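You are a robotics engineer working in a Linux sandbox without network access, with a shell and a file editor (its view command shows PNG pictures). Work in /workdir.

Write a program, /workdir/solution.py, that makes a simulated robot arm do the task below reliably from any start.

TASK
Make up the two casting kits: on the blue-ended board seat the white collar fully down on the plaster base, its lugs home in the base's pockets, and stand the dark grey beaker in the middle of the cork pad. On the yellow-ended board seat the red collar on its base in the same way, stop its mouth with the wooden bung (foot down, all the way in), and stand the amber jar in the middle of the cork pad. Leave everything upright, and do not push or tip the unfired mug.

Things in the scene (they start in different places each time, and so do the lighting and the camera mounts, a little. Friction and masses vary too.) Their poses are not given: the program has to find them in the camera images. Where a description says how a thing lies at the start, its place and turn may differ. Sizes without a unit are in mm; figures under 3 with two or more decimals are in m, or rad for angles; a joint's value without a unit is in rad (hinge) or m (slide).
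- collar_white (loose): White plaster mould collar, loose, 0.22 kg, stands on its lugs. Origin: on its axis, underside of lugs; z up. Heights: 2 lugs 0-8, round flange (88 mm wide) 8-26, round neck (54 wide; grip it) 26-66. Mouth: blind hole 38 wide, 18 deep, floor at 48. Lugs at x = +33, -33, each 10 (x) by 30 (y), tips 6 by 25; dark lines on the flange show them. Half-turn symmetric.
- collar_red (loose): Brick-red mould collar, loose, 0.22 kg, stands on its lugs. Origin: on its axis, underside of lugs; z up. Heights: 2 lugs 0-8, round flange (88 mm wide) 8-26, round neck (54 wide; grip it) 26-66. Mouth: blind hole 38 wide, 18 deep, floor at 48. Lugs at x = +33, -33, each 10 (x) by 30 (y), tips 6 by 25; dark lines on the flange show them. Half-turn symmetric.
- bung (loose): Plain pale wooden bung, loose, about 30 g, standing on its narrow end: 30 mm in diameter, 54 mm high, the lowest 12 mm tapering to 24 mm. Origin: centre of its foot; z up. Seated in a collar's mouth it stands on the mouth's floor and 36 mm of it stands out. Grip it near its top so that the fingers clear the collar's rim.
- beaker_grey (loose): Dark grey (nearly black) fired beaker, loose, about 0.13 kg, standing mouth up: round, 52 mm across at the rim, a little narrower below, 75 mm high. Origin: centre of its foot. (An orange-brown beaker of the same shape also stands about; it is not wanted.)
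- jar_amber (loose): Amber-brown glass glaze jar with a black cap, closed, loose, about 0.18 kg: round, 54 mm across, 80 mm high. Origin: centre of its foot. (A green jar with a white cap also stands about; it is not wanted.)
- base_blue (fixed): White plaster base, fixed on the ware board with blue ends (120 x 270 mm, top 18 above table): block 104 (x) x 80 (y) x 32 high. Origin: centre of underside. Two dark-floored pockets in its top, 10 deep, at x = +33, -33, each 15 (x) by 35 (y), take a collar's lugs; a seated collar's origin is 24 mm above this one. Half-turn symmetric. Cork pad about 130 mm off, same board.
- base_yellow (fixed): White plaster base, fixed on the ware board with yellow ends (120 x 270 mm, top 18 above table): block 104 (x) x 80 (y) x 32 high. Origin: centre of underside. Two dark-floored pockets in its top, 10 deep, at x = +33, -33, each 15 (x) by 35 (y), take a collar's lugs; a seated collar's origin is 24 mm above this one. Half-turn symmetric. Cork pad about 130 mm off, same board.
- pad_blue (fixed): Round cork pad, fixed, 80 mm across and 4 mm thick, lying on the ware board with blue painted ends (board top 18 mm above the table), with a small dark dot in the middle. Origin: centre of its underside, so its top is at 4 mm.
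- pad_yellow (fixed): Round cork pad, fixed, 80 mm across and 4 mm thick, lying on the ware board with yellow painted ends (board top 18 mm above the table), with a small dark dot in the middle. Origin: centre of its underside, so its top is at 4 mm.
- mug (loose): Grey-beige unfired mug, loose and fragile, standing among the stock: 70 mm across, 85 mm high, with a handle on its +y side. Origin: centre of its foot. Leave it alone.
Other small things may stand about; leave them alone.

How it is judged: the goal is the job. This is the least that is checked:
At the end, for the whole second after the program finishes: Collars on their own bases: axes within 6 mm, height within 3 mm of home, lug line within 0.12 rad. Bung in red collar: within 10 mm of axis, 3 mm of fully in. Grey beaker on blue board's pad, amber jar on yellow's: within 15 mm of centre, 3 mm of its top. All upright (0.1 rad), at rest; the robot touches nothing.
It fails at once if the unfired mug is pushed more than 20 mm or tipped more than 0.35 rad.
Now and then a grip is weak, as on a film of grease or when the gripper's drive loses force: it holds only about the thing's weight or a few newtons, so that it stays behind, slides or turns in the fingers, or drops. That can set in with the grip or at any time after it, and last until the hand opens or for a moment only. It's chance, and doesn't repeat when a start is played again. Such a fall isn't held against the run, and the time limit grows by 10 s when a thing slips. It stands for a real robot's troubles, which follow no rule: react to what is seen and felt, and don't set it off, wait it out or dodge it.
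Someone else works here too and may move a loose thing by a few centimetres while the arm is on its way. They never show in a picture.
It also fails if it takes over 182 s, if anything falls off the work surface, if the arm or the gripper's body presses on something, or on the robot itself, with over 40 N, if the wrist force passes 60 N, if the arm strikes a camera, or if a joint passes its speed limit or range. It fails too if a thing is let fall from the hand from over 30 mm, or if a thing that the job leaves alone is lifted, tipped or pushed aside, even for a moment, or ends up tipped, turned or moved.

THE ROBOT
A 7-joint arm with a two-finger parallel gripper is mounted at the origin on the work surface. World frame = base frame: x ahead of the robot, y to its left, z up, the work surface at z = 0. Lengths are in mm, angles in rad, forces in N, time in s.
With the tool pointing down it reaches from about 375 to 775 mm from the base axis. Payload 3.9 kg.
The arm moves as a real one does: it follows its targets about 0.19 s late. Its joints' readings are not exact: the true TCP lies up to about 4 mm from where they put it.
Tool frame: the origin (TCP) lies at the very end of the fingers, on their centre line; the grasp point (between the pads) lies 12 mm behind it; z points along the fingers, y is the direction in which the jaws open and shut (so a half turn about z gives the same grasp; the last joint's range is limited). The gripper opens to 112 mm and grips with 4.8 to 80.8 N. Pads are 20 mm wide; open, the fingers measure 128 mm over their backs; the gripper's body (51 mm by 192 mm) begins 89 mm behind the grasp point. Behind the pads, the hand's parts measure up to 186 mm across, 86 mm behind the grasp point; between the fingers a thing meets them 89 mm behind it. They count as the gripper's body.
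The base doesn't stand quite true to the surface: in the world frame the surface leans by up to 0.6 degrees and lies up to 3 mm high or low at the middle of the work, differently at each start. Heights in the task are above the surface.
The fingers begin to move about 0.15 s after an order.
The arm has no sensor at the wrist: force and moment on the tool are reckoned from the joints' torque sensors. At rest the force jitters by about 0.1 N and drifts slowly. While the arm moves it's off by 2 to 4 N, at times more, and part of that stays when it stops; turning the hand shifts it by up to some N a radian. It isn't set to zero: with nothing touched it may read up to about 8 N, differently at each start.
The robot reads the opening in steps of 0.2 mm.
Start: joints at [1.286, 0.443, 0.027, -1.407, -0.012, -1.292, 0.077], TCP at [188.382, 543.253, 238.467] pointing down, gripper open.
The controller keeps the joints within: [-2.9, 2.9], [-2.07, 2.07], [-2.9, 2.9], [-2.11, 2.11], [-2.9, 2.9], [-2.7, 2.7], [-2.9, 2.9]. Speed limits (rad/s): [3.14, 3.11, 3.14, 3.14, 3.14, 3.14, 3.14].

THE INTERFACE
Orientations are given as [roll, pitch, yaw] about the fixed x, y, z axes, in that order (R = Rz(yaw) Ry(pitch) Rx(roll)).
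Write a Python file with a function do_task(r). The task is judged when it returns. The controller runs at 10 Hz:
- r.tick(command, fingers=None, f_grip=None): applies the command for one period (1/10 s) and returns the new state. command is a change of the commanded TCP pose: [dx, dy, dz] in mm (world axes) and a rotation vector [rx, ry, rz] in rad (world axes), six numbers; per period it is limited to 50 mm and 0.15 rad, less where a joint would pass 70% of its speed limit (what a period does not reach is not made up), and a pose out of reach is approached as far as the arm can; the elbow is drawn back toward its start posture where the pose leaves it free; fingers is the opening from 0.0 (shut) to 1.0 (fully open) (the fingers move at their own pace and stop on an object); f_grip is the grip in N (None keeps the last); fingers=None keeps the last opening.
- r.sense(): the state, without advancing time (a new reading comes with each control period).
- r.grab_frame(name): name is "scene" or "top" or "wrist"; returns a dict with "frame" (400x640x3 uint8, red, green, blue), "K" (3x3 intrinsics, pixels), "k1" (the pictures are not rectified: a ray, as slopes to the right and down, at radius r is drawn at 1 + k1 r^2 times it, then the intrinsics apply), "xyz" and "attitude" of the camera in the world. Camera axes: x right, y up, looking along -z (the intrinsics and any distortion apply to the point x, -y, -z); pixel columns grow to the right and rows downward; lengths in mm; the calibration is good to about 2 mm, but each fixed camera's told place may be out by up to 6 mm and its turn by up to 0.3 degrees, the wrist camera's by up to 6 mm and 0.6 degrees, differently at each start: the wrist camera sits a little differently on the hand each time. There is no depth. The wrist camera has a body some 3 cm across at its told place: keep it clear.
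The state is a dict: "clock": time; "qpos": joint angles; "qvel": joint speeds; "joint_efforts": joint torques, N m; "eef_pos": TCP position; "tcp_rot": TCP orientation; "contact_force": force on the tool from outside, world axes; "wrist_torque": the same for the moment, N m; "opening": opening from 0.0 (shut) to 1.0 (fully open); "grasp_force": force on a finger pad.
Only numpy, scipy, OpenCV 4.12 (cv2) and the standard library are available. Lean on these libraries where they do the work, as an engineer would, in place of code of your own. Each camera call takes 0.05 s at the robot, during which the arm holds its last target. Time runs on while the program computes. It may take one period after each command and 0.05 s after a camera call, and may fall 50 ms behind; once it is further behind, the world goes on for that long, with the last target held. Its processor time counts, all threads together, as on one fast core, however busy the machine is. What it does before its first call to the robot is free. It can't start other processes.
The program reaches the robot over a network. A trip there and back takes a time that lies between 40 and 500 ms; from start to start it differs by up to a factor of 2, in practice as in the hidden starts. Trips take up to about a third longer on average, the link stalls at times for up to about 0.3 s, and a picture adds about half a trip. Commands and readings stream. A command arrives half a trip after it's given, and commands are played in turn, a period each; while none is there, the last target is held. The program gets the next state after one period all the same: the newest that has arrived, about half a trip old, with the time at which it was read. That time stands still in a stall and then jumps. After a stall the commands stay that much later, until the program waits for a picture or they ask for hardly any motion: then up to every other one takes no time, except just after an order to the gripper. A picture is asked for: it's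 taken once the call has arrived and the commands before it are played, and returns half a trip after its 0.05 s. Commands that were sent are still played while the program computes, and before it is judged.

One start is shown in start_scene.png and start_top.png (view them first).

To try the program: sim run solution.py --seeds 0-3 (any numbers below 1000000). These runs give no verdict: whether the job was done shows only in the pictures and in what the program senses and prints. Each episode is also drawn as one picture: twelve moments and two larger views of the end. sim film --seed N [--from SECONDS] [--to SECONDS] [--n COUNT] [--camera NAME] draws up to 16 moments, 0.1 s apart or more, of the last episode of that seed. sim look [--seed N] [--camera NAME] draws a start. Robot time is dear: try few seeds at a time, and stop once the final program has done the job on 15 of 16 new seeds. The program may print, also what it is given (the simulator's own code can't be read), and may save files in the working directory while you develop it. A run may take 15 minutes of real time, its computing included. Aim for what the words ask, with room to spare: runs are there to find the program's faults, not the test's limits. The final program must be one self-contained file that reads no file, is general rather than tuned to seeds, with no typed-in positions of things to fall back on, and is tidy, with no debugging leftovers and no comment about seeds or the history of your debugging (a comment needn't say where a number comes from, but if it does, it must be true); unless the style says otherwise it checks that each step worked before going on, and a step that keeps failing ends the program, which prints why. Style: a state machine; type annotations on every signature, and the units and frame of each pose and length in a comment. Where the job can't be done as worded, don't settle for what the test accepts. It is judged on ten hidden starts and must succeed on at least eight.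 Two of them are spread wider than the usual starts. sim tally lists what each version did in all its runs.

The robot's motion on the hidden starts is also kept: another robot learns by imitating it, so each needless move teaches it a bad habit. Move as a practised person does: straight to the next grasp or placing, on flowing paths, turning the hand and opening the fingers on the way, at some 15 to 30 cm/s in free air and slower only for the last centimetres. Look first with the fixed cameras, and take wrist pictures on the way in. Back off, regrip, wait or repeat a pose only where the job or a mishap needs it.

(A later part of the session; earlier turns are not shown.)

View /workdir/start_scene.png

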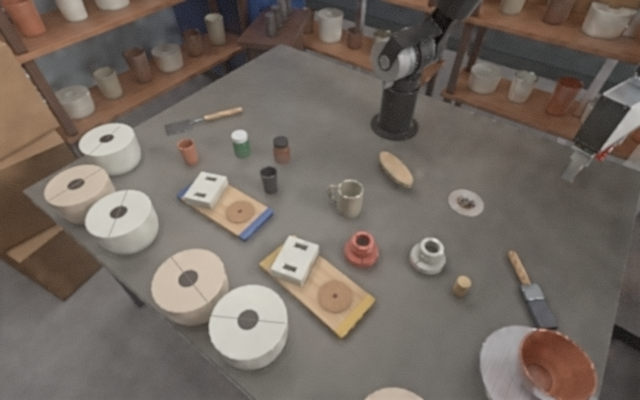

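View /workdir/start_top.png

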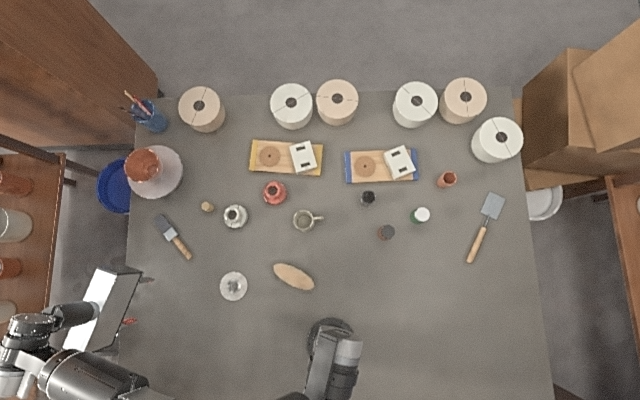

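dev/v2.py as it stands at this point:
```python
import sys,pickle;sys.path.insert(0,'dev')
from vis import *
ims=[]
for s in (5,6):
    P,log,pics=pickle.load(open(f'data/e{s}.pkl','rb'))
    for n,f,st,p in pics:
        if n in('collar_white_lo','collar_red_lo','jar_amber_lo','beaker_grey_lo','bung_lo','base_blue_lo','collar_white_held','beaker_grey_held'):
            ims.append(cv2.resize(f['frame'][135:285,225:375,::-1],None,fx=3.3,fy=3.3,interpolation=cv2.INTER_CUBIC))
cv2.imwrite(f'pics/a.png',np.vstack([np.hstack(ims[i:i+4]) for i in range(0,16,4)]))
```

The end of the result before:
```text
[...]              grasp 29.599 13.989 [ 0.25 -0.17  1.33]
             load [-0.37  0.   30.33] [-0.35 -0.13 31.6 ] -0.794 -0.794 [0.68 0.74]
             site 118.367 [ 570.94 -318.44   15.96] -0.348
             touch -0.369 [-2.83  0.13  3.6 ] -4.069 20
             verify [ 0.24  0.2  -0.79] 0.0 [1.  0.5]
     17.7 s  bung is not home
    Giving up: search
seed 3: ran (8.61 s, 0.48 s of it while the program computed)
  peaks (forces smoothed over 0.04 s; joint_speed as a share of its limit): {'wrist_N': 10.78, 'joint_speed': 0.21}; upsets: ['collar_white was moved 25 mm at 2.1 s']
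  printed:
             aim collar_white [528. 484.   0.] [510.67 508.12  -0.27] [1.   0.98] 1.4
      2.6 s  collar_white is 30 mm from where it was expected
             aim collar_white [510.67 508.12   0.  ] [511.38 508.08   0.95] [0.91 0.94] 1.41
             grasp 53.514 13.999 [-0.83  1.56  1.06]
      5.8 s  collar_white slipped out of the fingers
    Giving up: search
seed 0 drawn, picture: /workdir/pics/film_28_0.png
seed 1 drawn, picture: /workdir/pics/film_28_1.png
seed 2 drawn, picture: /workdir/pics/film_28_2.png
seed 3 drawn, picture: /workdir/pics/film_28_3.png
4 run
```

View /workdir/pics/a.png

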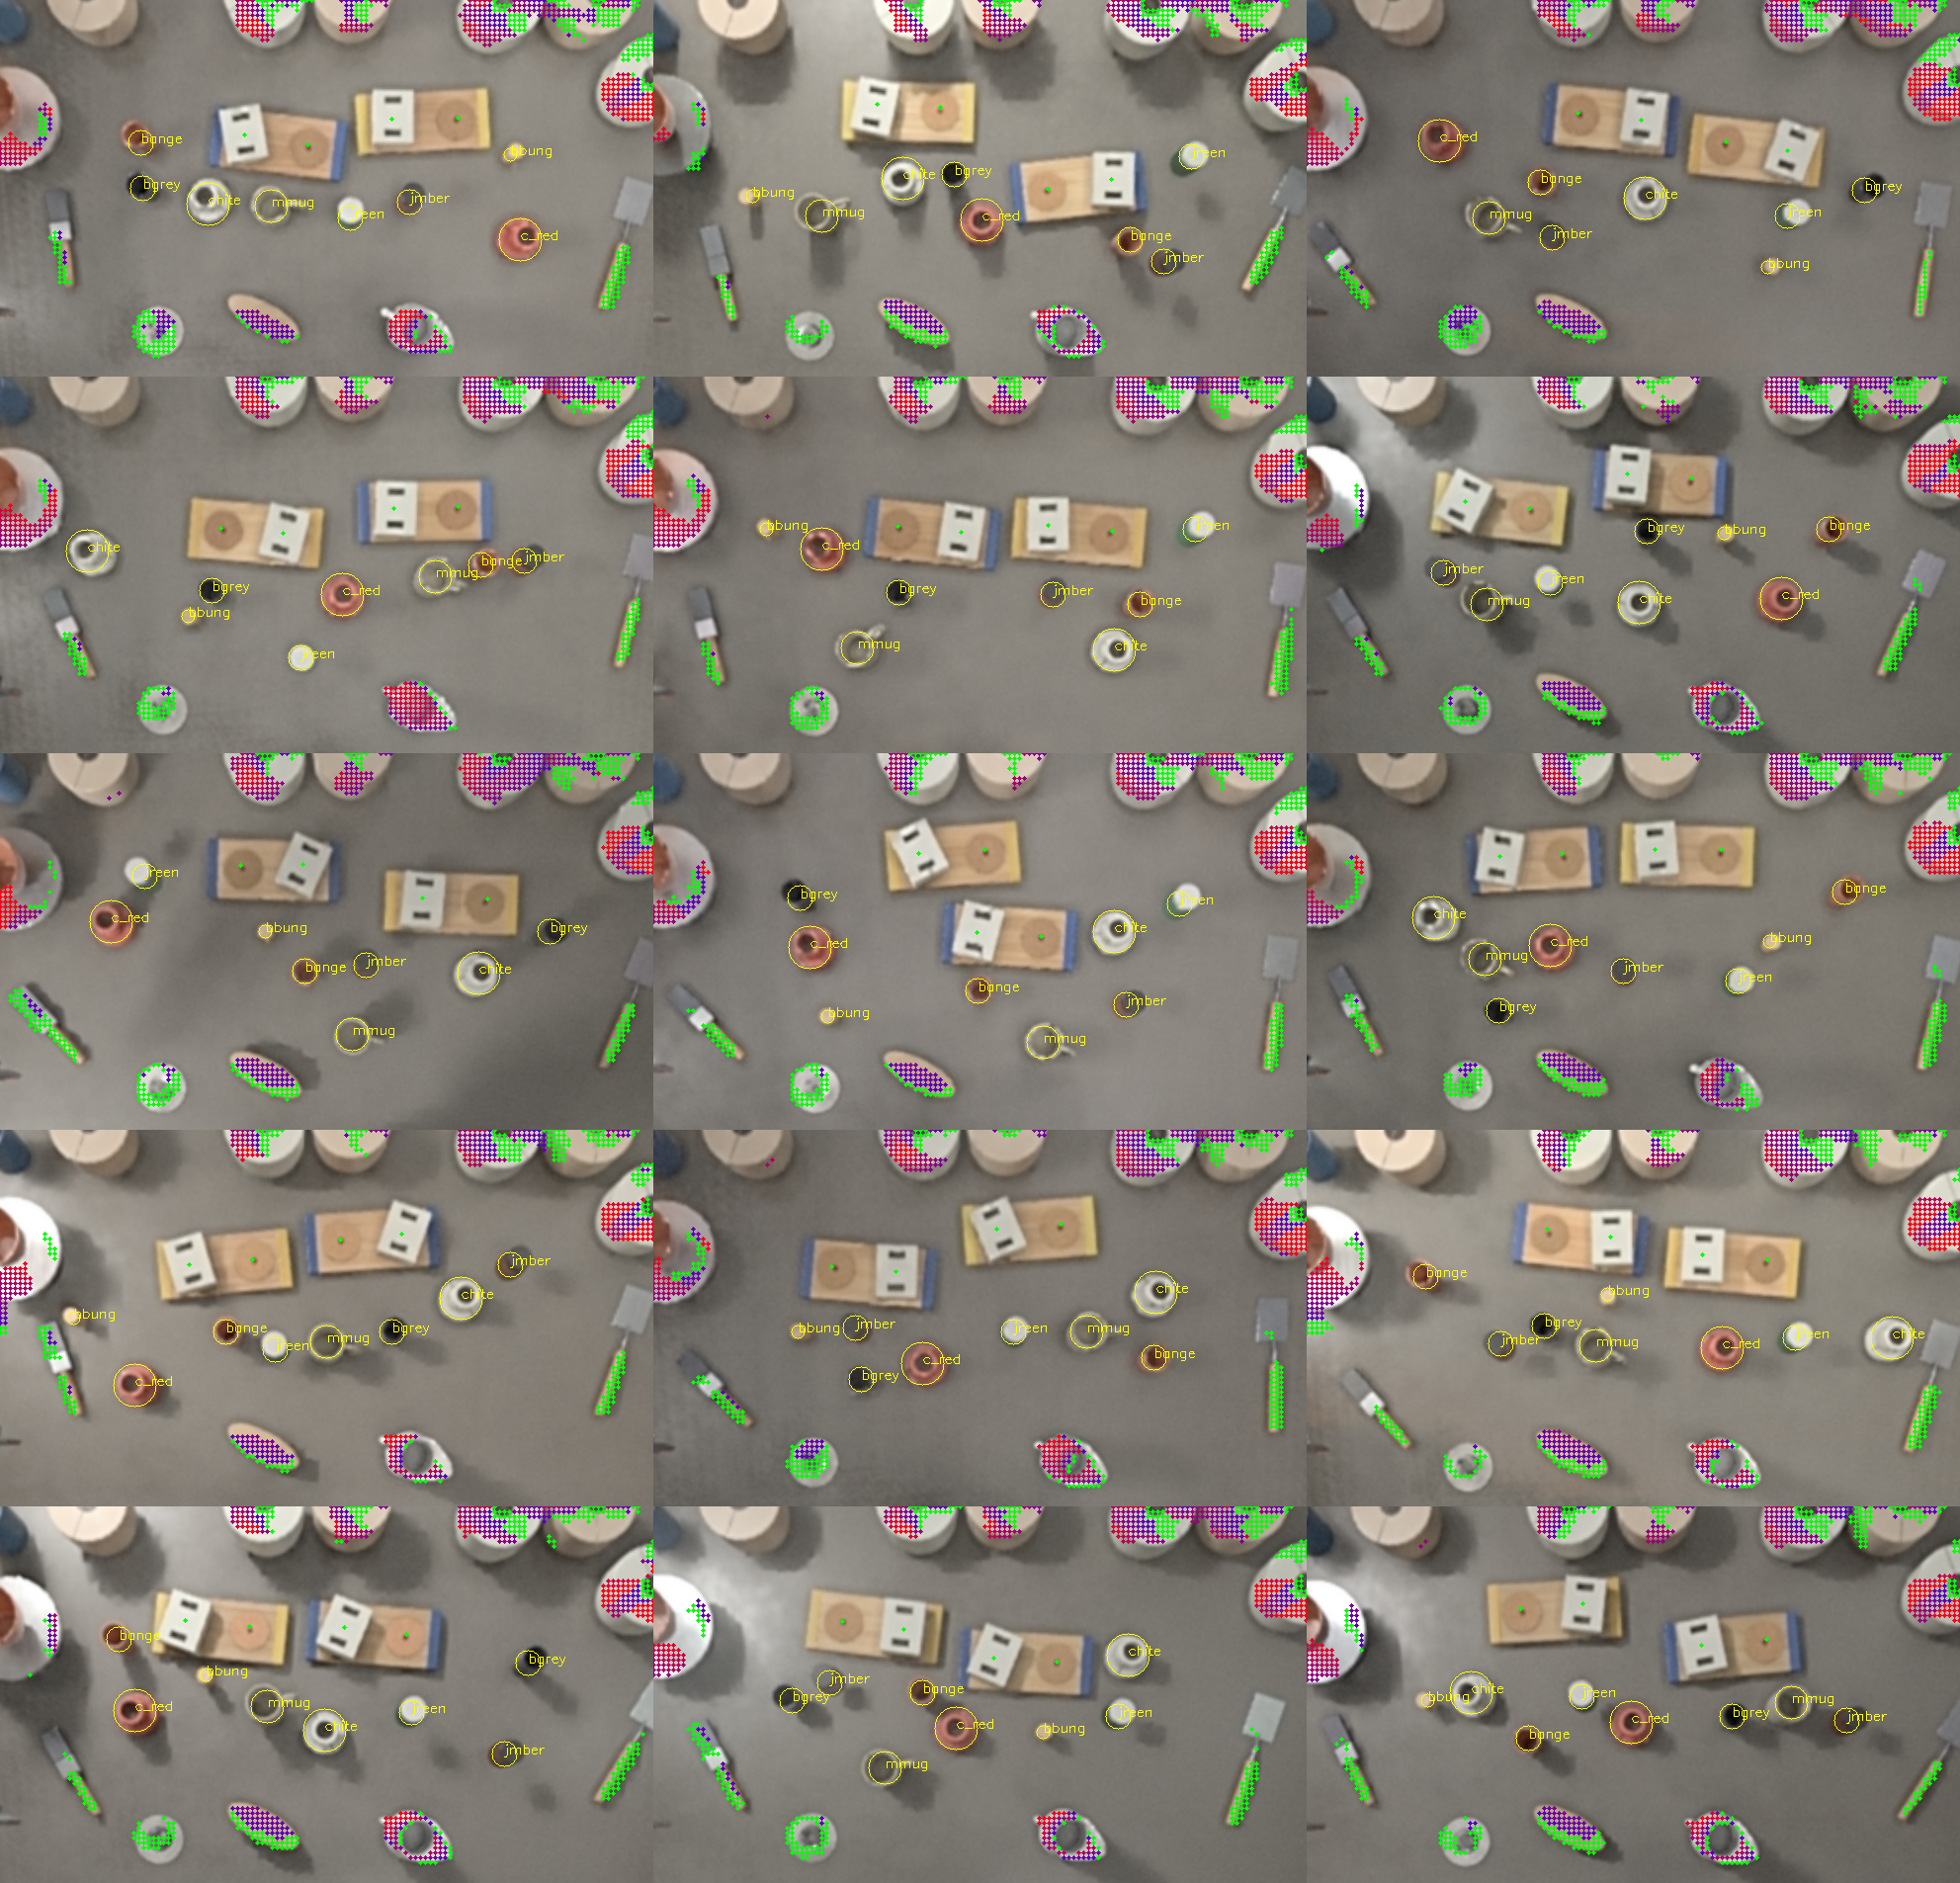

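```bash
cd /workdir; cat > dev/tk.py <<'E'
import sys,pickle,numpy as np
np.set_printoptions(precision=1,suppress=True,linewidth=200)
L=pickle.load(open(f'data/r{sys.argv[1]}.pkl','rb'));a,b=map(float,sys.argv[2:4]);sh={i:n for n,i,f in L['shots']}
for i,(c,f,g,st) in enumerate(L['ticks']):
    if a<=st['clock']<=b: print(f"{st['clock']:.2f}",c[:3],f'{c[5]:.2f}',st['eef_pos'],st['contact_force'],f"o {f*112:.0f} {st['opening']*112:.1f} g {st['grasp_force']:.1f}",sh.get(i+1,''))
E
cat > dev/sh.py <<'E'
import sys,pickle,numpy as np,cv2
ims=[]
for a in sys.argv[1:]:
    s,*rg=a.split(':');L=pickle.load(open(f'data/r{s}.pkl','rb'));S=list(enumerate(L['shots']))
    S=S[int(rg[0]):int(rg[1]) if len(rg)>1 else None] if rg else S[3:]
    for k,(n,i,f) in S:
        im=f['frame'][...,::-1].copy();cv2.putText(im,f"{s} #{k} {L['ticks'][i-1][3]['clock']:.1f}",(5,20),0,.6,(0,255,255),2);ims.append(im[:320] if all(x[1][0]=='wrist' for x in S) and len(sys.argv)==2 else im)
while len(ims)%3: ims.append(ims[0]*0)
cv2.imwrite('pics/a.png',np.vstack([np.hstack(ims[i:i+3]) for i in range(0,len(ims),3)]))
E
python3 dev/tk.py 0 17.5 20; python3 dev/tk.py 3 4 6.3; python3 dev/tk.py 1 2 9.5; python3 dev/sh.py 0:-3 3:-3 2:-6:-3 1:3:9
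```

View /workdir/pics/a.png

```text
17.52 [-0.4 -3.1 -3.4] -0.00 [ 475.8 -161.3  114.2] [ 4.5 -5.4 -5.1] o 84 84.1 g 0.0 
17.63 [  2.5   0.  -10.1] -0.00 [ 474.7 -163.7  113.6] [ 4.5 -3.8 -6.2] o 84 84.1 g 0.0 
17.73 [  1.3   0.  -13.4] -0.00 [ 474.9 -165.7  113. ] [ 4.  -2.6 -4.7] o 84 84.1 g 0.0 
17.83 [  0.    0.  -13.4] -0.00 [ 476.  -168.4  108.7] [ 4.9 -1.7 -2.7] o 84 84.1 g 0.0 
17.93 [  0.    0.  -13.4] -0.00 [ 476.4 -170.1   97.7] [ 6.9 -3.4 -1.9] o 84 84.1 g 0.0 
18.02 [  0.    0.  -10.1] -0.00 [ 476.8 -169.2   84.9] [ 8.  -3.3 -2. ] o 84 84.1 g 0.0 
18.12 [ 0.   0.  -3.4] -0.00 [ 477.  -168.3   70.9] [ 6.8 -2.1 -3.4] o 84 84.1 g 0.0 
18.23 [0. 0. 0.] 0.00 [ 476.8 -168.    57.8] [ 4.6 -4.2 -3.8] o 0 84.1 g 0.0 
18.33 [0. 0. 0.] 0.00 [ 476.6 -167.8   50.1] [ 6.7 -5.1 -4.3] o 0 84.1 g 0.0 
18.43 [0. 0. 0.] 0.00 [ 476.8 -167.7   47.1] [ 5.9 -4.7 -2.9] o 0 81.2 g 0.0 
18.52 [0. 0. 0.] 0.00 [ 477.2 -167.6   46.2] [ 6.5 -4.7 -1.7] o 0 70.6 g 0.0 
18.63 [0. 0. 0.] 0.00 [ 477.5 -167.3   45.9] [ 6.4 -4.3 -2.4] o 0 57.1 g 0.0 
18.73 [0. 0. 0.] 0.00 [ 477.6 -167.2   45.8] [ 5.4 -4.1  2.1] o 0 52.8 g 14.0 
18.83 [0.  0.  3.5] 0.00 [ 477.6 -167.2   45.7] [ 4.8 -4.3  5.7] o 0 52.8 g 14.0 
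18.93 [ 0.   0.  10.6] 0.00 [ 477.6 -166.9   45.5] [ 6.8 -4.4 -1.7] o 0 52.8 g 10.5 
19.02 [ 0.   0.  17.3] 0.00 [ 477.6 -167.1   45.4] [ 7.5 -4.6 -2.6] o 0 52.8 g 10.3 
19.13 [ 0.   0.  10.6] 0.00 [ 473.5 -166.3   48.5] [ 6.1 -2.7 -3.4] o 0 52.1 g 10.4 
19.23 [ 3.1 -1.8  3.5] -0.00 [ 474.  -166.4   61.2] [ 5.8 -1.9 -4.2] o 0 48.1 g 10.2 
19.33 [ 9.3 -5.3  0. ] -0.00 [ 476.2 -167.1   75.6] [ 3.9 -3.6 -4.4] o 0 47.8 g 10.3 
19.43 [15.5 -8.8  0. ] -0.00 [ 479.2 -168.3   85.4] [ 5.8 -2.2 -3.3] o 0 34.3 g 0.0 
19.53 [10.8 -6.2  0. ] -0.00 [ 485.5 -172.1   91.6] [ 6.9 -1.4 -1.9] o 112 9.7 g 0.0 
19.63 [0.  0.  3.1] 0.00 [ 497.1 -178.2   95.3] [ 6.1 -1.4 -1.6] o 112 1.2 g 0.0 
19.73 [0.  0.  9.4] 0.00 [ 508.1 -184.6   95.6] [ 6.8 -2.6 -2. ] o 112 4.0 g 0.0 
19.83 [ 0.   0.  15.6] 0.00 [ 513.4 -188.2   95.8] [ 6.3 -3.2 -3.8] o 112 14.9 g 0.0 
19.93 [ 0.   0.  21.9] 0.00 [ 514.4 -189.2   99. ] [ 5.8 -2.6 -3.3] o 112 27.5 g 0.0 
4.06 [ -0.   -0.  -13.7] -0.00 [512.9 509.2 118.3] [0.2 0.2 1.4] o 84 84.1 g 0.0 
4.16 [ -0.   -0.  -13.7] -0.00 [512.  509.  105.1] [ 1.4 -0.   0.8] o 84 84.1 g 0.0 
4.26 [ -0.   -0.  -13.7] -0.00 [511.3 509.   91.5] [1.2 0.8 0.7] o 84 84.1 g 0.0 
4.36 [ -0.   -0.  -10.4] -0.00 [510.9 509.3  77.8] [ 0.1 -1.5  1.1] o 84 84.1 g 0.0 
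4.46 [-0.  -0.  -3.5] -0.00 [510.5 509.4  64.2] [-1.1 -0.7  1.2] o 84 84.1 g 0.0 
4.57 [0. 0. 0.] 0.00 [510.8 508.7  50.9] [ 0.5 -0.1 -0.3] o 0 84.1 g 0.0 
4.65 [0. 0. 0.] 0.00 [510.9 508.3  43.8] [ 0.1  2.  -0.3] o 0 84.1 g 0.0 
4.76 [0. 0. 0.] 0.00 [511.3 507.9  39.5] [-0.4  1.2 -0.3] o 0 81.9 g 0.0 
4.86 [0. 0. 0.] 0.00 [511.3 508.4  38.6] [-0.1  1.4  1.2] o 0 71.5 g 0.0 
4.96 [0. 0. 0.] 0.00 [510.4 509.6  38.2] [-0.6  1.   0. ] o 0 59.2 g 0.0 
5.06 [0. 0. 0.] 0.00 [510.6 509.6  38. ] [-1.9  0.5  5.7] o 0 53.5 g 14.0 
5.16 [0.  0.  3.3] 0.00 [510.8 509.7  38. ] [-2.9  0.5  9.9] o 0 53.5 g 14.0 
5.26 [0.  0.  9.8] 0.00 [511.  509.3  37.7] [-0.1  2.   1.5] o 0 53.5 g 14.0 
5.36 [ 0.   0.  16.3] 0.00 [511.2 509.2  37.5] [-0.5  1.6  1.2] o 0 53.5 g 14.0 
5.47 [ 0.   0.  18.7] 0.00 [509.7 507.   38.2] [ 1.6  1.1 -2.7] o 0 53.5 g 14.0 
5.56 [ 0.   0.  18.7] 0.00 [508.3 505.2  46.4] [ 1.5  0.3 -2.9] o 0 53.0 g 13.9 
5.67 [ 0.   0.  16.3] 0.00 [510.1 506.8  66.3] [ 0.7  0.3 -1.6] o 0 51.4 g 12.9 
5.76 [0.  0.  9.8] 0.00 [511.3 507.8  84.9] [ 1.9 -0.1  1. ] o 0 28.7 g 0.0 
5.87 [ 0.3 -1.8  1.6] -0.00 [511.6 508.2 104.3] [ 1.3 -0.1 -0.9] o 112 5.0 g 0.0 
5.96 [0.  0.  3.1] 0.00 [511.7 508.3 117.4] [ 2.3 -0.8 -0.3] o 112 0.7 g 0.0 
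6.06 [0.  0.  9.4] 0.00 [511.8 507.9 126.3] [0.5 2.  1.3] o 112 2.6 g 0.0 
6.16 [ 0.   0.  15.6] 0.00 [511.7 506.8 131. ] [1.3 1.5 0.8] o 112 13.0 g 0.0 
6.27 [ 0.   0.  21.9] 0.00 [511.5 506.2 137.3] [1.5 0.6 0.2] o 112 26.3 g 0.0 
2.01 [ 17.1 -19.9   0. ] -0.03 [278.1 439.9 239. ] [-0.1 -1.6 -0.2] o 84 84.1 g 0.0 
2.12 [ 17.1 -19.9   0. ] -0.03 [296.5 418.3 239. ] [-0.4 -3.7 -1. ] o 84 84.1 g 0.0 
2.22 [ 17.1 -19.9  -3.7] -0.03 [313.5 398.4 239. ] [ 0.  -2.7 -0.3] o 84 84.1 g 0.0 
2.32 [ 17.1 -19.9 -11. ] -0.03 [330.4 378.5 238.9] [-2.3 -1.9 -0.8] o 84 84.1 g 0.0 
2.42 [ 17.1 -19.9 -15.8] -0.03 [347.5 358.7 237.5] [-1.3 -1.7  0.7] o 84 84.1 g 0.0 
2.52 [ 17.1 -19.9 -15.8] -0.03 [366.1 337.5 233.4] [-1.8 -2.1 -0.3] o 84 84.1 g 0.0 
2.61 [ 17.1 -19.9 -15.8] -0.03 [380.6 321.3 226.7] [-1.5 -2.  -0.6] o 84 84.1 g 0.0 
2.72 [ 17.1 -19.9 -15.8] -0.03 [399.  299.9 212.4] [-1.4 -1.2 -1.7] o 84 84.1 g 0.0 
2.82 [ 17.1 -19.9 -15.8] -0.03 [416.  280.1 197.2] [-1.2 -2.3 -1.3] o 84 84.1 g 0.0 
2.92 [ 17.1 -19.9 -15.8] -0.03 [433.1 260.2 181.7] [-2.5 -3.3 -2.1] o 84 84.1 g 0.0 
3.02 [ 16.6 -19.3 -15.8] -0.03 [450.2 240.4 166.1] [-0.7 -2.3  1. ] o 84 84.1 g 0.0 
3.12 [ 11.9 -13.8 -11. ] -0.02 [468.7 218.8 149.1] [-0.7 -1.7 -1.1] o 84 84.1 g 0.0 
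3.22 [ 7.1 -8.3 -3.7] -0.01 [482.5 199.5 133.8] [-0.9 -1.9 -0.3] o 84 84.1 g 0.0 wrist
3.53 [ 2.1 -3.4 -3.8] -0.00 [514.2 157.2 103.9] [ 0.3 -1.5 -2.3] o 84 84.1 g 0.0 
3.63 [ -0.5  -1.3 -11.4] -0.00 [516.5 157.6 101.4] [-0.4 -1.7 -1.9] o 84 84.1 g 0.0 
3.72 [ -0.2  -0.7 -15.1] -0.00 [518.  157.6  99. ] [-1.7 -1.6 -2.1] o 84 84.1 g 0.0 
3.83 [ -0.    0.  -15.1] -0.00 [522.  157.5  93.2] [-1.5 -0.6 -2.3] o 84 84.1 g 0.0 
3.93 [ -0.    0.  -11.4] -0.00 [522.1 156.2  80.3] [-0.5 -1.9  0.9] o 84 84.1 g 0.0 
4.03 [-0.   0.  -3.8] -0.00 [520.7 155.   66.6] [-3.9 -2.8 -1.4] o 84 84.1 g 0.0 
4.13 [0. 0. 0.] 0.00 [519.6 154.3  51.8] [-1.3 -3.3 -1.9] o 0 84.1 g 0.0 
4.22 [0. 0. 0.] 0.00 [518.9 154.1  43.5] [-1.9 -3.1 -2.3] o 0 84.1 g 0.0 
4.33 [0. 0. 0.] 0.00 [518.7 154.4  39.3] [-3.1 -2.1 -1.1] o 0 80.5 g 0.0 
4.42 [0. 0. 0.] 0.00 [519.1 154.2  38.5] [-3.5 -2.6 -1.7] o 0 70.6 g 0.0 
4.53 [0. 0. 0.] 0.00 [519.1 154.   37.8] [-3.2 -2.7 -2. ] o 0 58.2 g 0.0 
4.62 [0. 0. 0.] 0.00 [519.2 153.9  37.5] [-6.6 -2.1 13.2] o 0 53.8 g 14.0 
4.73 [0.  0.  3.9] 0.00 [519.5 153.9  37.4] [-8.7 -1.6 23.4] o 0 53.8 g 14.0 
4.83 [ 0.   0.  11.6] 0.00 [519.6 154.   37.2] [-9.2 -1.2 27.1] o 0 53.8 g 14.0 
4.93 [ 0.   0.  19.4] 0.00 [519.9 153.9  37.5] [-2.8 -2.8 -3.3] o 0 53.8 g 14.0 
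5.03 [ 0.   0.  22.3] 0.00 [517.7 153.2  41. ] [-1.3 -2.3 -4.1] o 0 53.8 g 14.0 
5.13 [ 0.   0.  19.4] 0.00 [514.8 152.   54.7] [-1.3 -2.2 -2.4] o 0 53.8 g 14.0 
5.22 [ 0.   0.  11.6] 0.00 [516.3 152.5  71.9] [-0.9 -1.2 -2.8] o 0 53.8 g 14.0 
5.32 [-0.  -3.4  3.9] -0.01 [516.9 152.8  90. ] [-1.6 -1.5 -1.4] o 0 53.8 g 14.0 
5.43 [ -0.  -10.1   0. ] -0.04 [517.5 152.9 109.5] [-2.8 -4.1 -1.8] o 0 53.8 g 14.0 
5.52 [ -0.  -16.8   0. ] -0.07 [517.8 152.1 119. ] [-1.6 -2.  -1.8] o 0 53.8 g 14.0 
5.62 [ -0.  -23.5   0. ] -0.10 [518.1 148.8 125.3] [-4.1 -1.8 -2.3] o 0 53.8 g 14.0 
5.72 [ -0.  -24.1   0. ] -0.11 [520.2 138.9 128.4] [-2.3 -1.4 -2. ] o 0 53.8 g 14.0 
5.83 [ -0.  -24.1   0. ] -0.11 [521.7 119.4 130.4] [-2.  -1.3 -2.6] o 0 53.8 g 14.0 
5.93 [ -0.  -24.1   0. ] -0.11 [520.9  97.2 130.6] [-3.4 -1.2 -2.5] o 0 53.8 g 14.0 
6.03 [ -0.  -24.1   0. ] -0.11 [520.1  73.7 130.7] [-2.8 -2.9 -1.4] o 0 53.8 g 14.0 
6.12 [ -0.  -24.1   0. ] -0.11 [520.4  51.9 131.2] [-4.3 -1.6 -3.3] o 0 53.8 g 14.0 
6.22 [ -0.  -24.1   0. ] -0.11 [520.7  28.  132.6] [-4.4 -1.2 -2.8] o 0 53.8 g 14.0 
6.33 [ -0.  -24.1   0. ] -0.11 [520.1   1.9 134. ] [-4.9 -1.6 -2.5] o 0 53.8 g 14.0 
6.42 [ -0.  -24.1   0. ] -0.11 [518.9 -20.4 133.5] [-5.   0.  -3.4] o 0 53.8 g 14.0 
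6.53 [ -0.  -24.1   0. ] -0.11 [519.8 -44.5 133.4] [-4.  -1.5 -2.3] o 0 53.8 g 14.0 
6.62 [ -0.  -24.1   0. ] -0.11 [519.8 -68.6 133.5] [-4.7 -1.5 -1.2] o 0 53.8 g 14.0 
6.73 [ -0.  -24.1   0. ] -0.11 [519.7 -94.7 133.5] [-5.6 -1.  -3.2] o 0 53.8 g 14.0 
6.83 [ -0.  -24.1   0. ] -0.11 [ 519.7 -116.8  133.5] [-6.6  1.4 -3.2] o 0 53.8 g 14.0 
6.93 [ -0.  -24.1  -3.1] -0.11 [ 519.6 -142.9  133.5] [-4.4  0.7 -2.3] o 0 53.8 g 14.0 
7.03 [ -0.  -23.5  -9.4] -0.10 [ 519.6 -165.   133.5] [-5.7 -0.1 -2.6] o 0 53.8 g 14.0 wrist
7.33 [  1.5 -18.6  -9.4] -0.08 [ 518.4 -228.8  123.3] [-7.6  0.  -2.1] o 0 53.8 g 14.0 
7.42 [  3.8 -14.6  -3.1] -0.05 [ 518.5 -234.6  120.5] [-7.9  1.5 -1.9] o 0 53.8 g 14.0 wrist
7.72 [ 1.4 -5.3 -5. ] -0.02 [ 520.  -267.1  107.8] [-5.9  1.2 -1.7] o 0 53.8 g 14.0 
7.83 [-0.2 -0.2 -5.5] 0.01 [ 521.5 -270.4  105.9] [-6.2  2.3 -1. ] o 0 53.8 g 14.0 
7.92 [-0.1 -0.1 -3.6] 0.00 [ 524.  -271.8  103.5] [-6.4  1.1 -1.9] o 0 53.8 g 14.0 
8.02 [ 0.   0.  -2.3] 0.00 [ 526.9 -273.7   99.9] [-4.8  1.2 -1.9] o 0 53.8 g 14.0 
8.12 [ 0.   0.  -1.5] 0.00 [ 528.  -275.6   96. ] [-5.6  2.  -1.2] o 0 53.8 g 14.0 
8.22 [ 0.   0.  -1.2] 0.00 [ 526.6 -275.6   92.3] [-5.8  3.1 -2.6] o 0 53.8 g 14.0 
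8.31 [ 0.   0.  -1.2] 0.00 [ 525.7 -275.6   89.1] [-6.7  1.7 -1.8] o 0 53.8 g 14.0 
8.43 [0. 0. 0.] 0.00 [ 524.8 -275.7   85.7] [-7.4  2.  -2.4] o 0 53.8 g 14.0 
8.53 [ 0.   0.  -1.2] 0.00 [ 524.4 -276.    83.4] [-6.2  1.6  3.8] o 0 53.8 g 14.0 
8.62 [0.  0.  0.5] 0.00 [ 524.6 -276.6   82.7] [-6.6  1.   4.7] o 78 53.8 g 14.0 
8.72 [0. 0. 0.] 0.00 [ 524.5 -276.5   82.9] [-7.   0.7  4.1] o 78 53.8 g 14.0 
8.82 [0. 0. 0.] 0.00 [ 524.4 -275.8   82.9] [-7.7  1.9  0.5] o 78 56.6 g 0.0 
8.93 [0.  0.  3.4] 0.00 [ 524.4 -275.1   82.9] [-7.8  2.1  0.7] o 78 67.2 g 0.0 
9.03 [ 0.   0.  10.2] 0.00 [ 524.6 -275.3   83.4] [-7.6  1.8 -0.3] o 78 76.5 g 0.0 
9.12 [ 0.   0.  16.4] 0.00 [ 525.2 -275.9   85.2] [-7.6  1.1  0. ] o 78 77.9 g 0.0 
9.22 [ 0.   0.  10.2] 0.00 [ 524.5 -275.9   89.4] [-6.4  1.8  0. ] o 78 77.9 g 0.0 
9.31 [-3.2 -1.8  3.4] -0.01 [ 522.4 -274.9   98. ] [-7.4  4.1 -1.9] o 78 77.9 g 0.0 wrist
```

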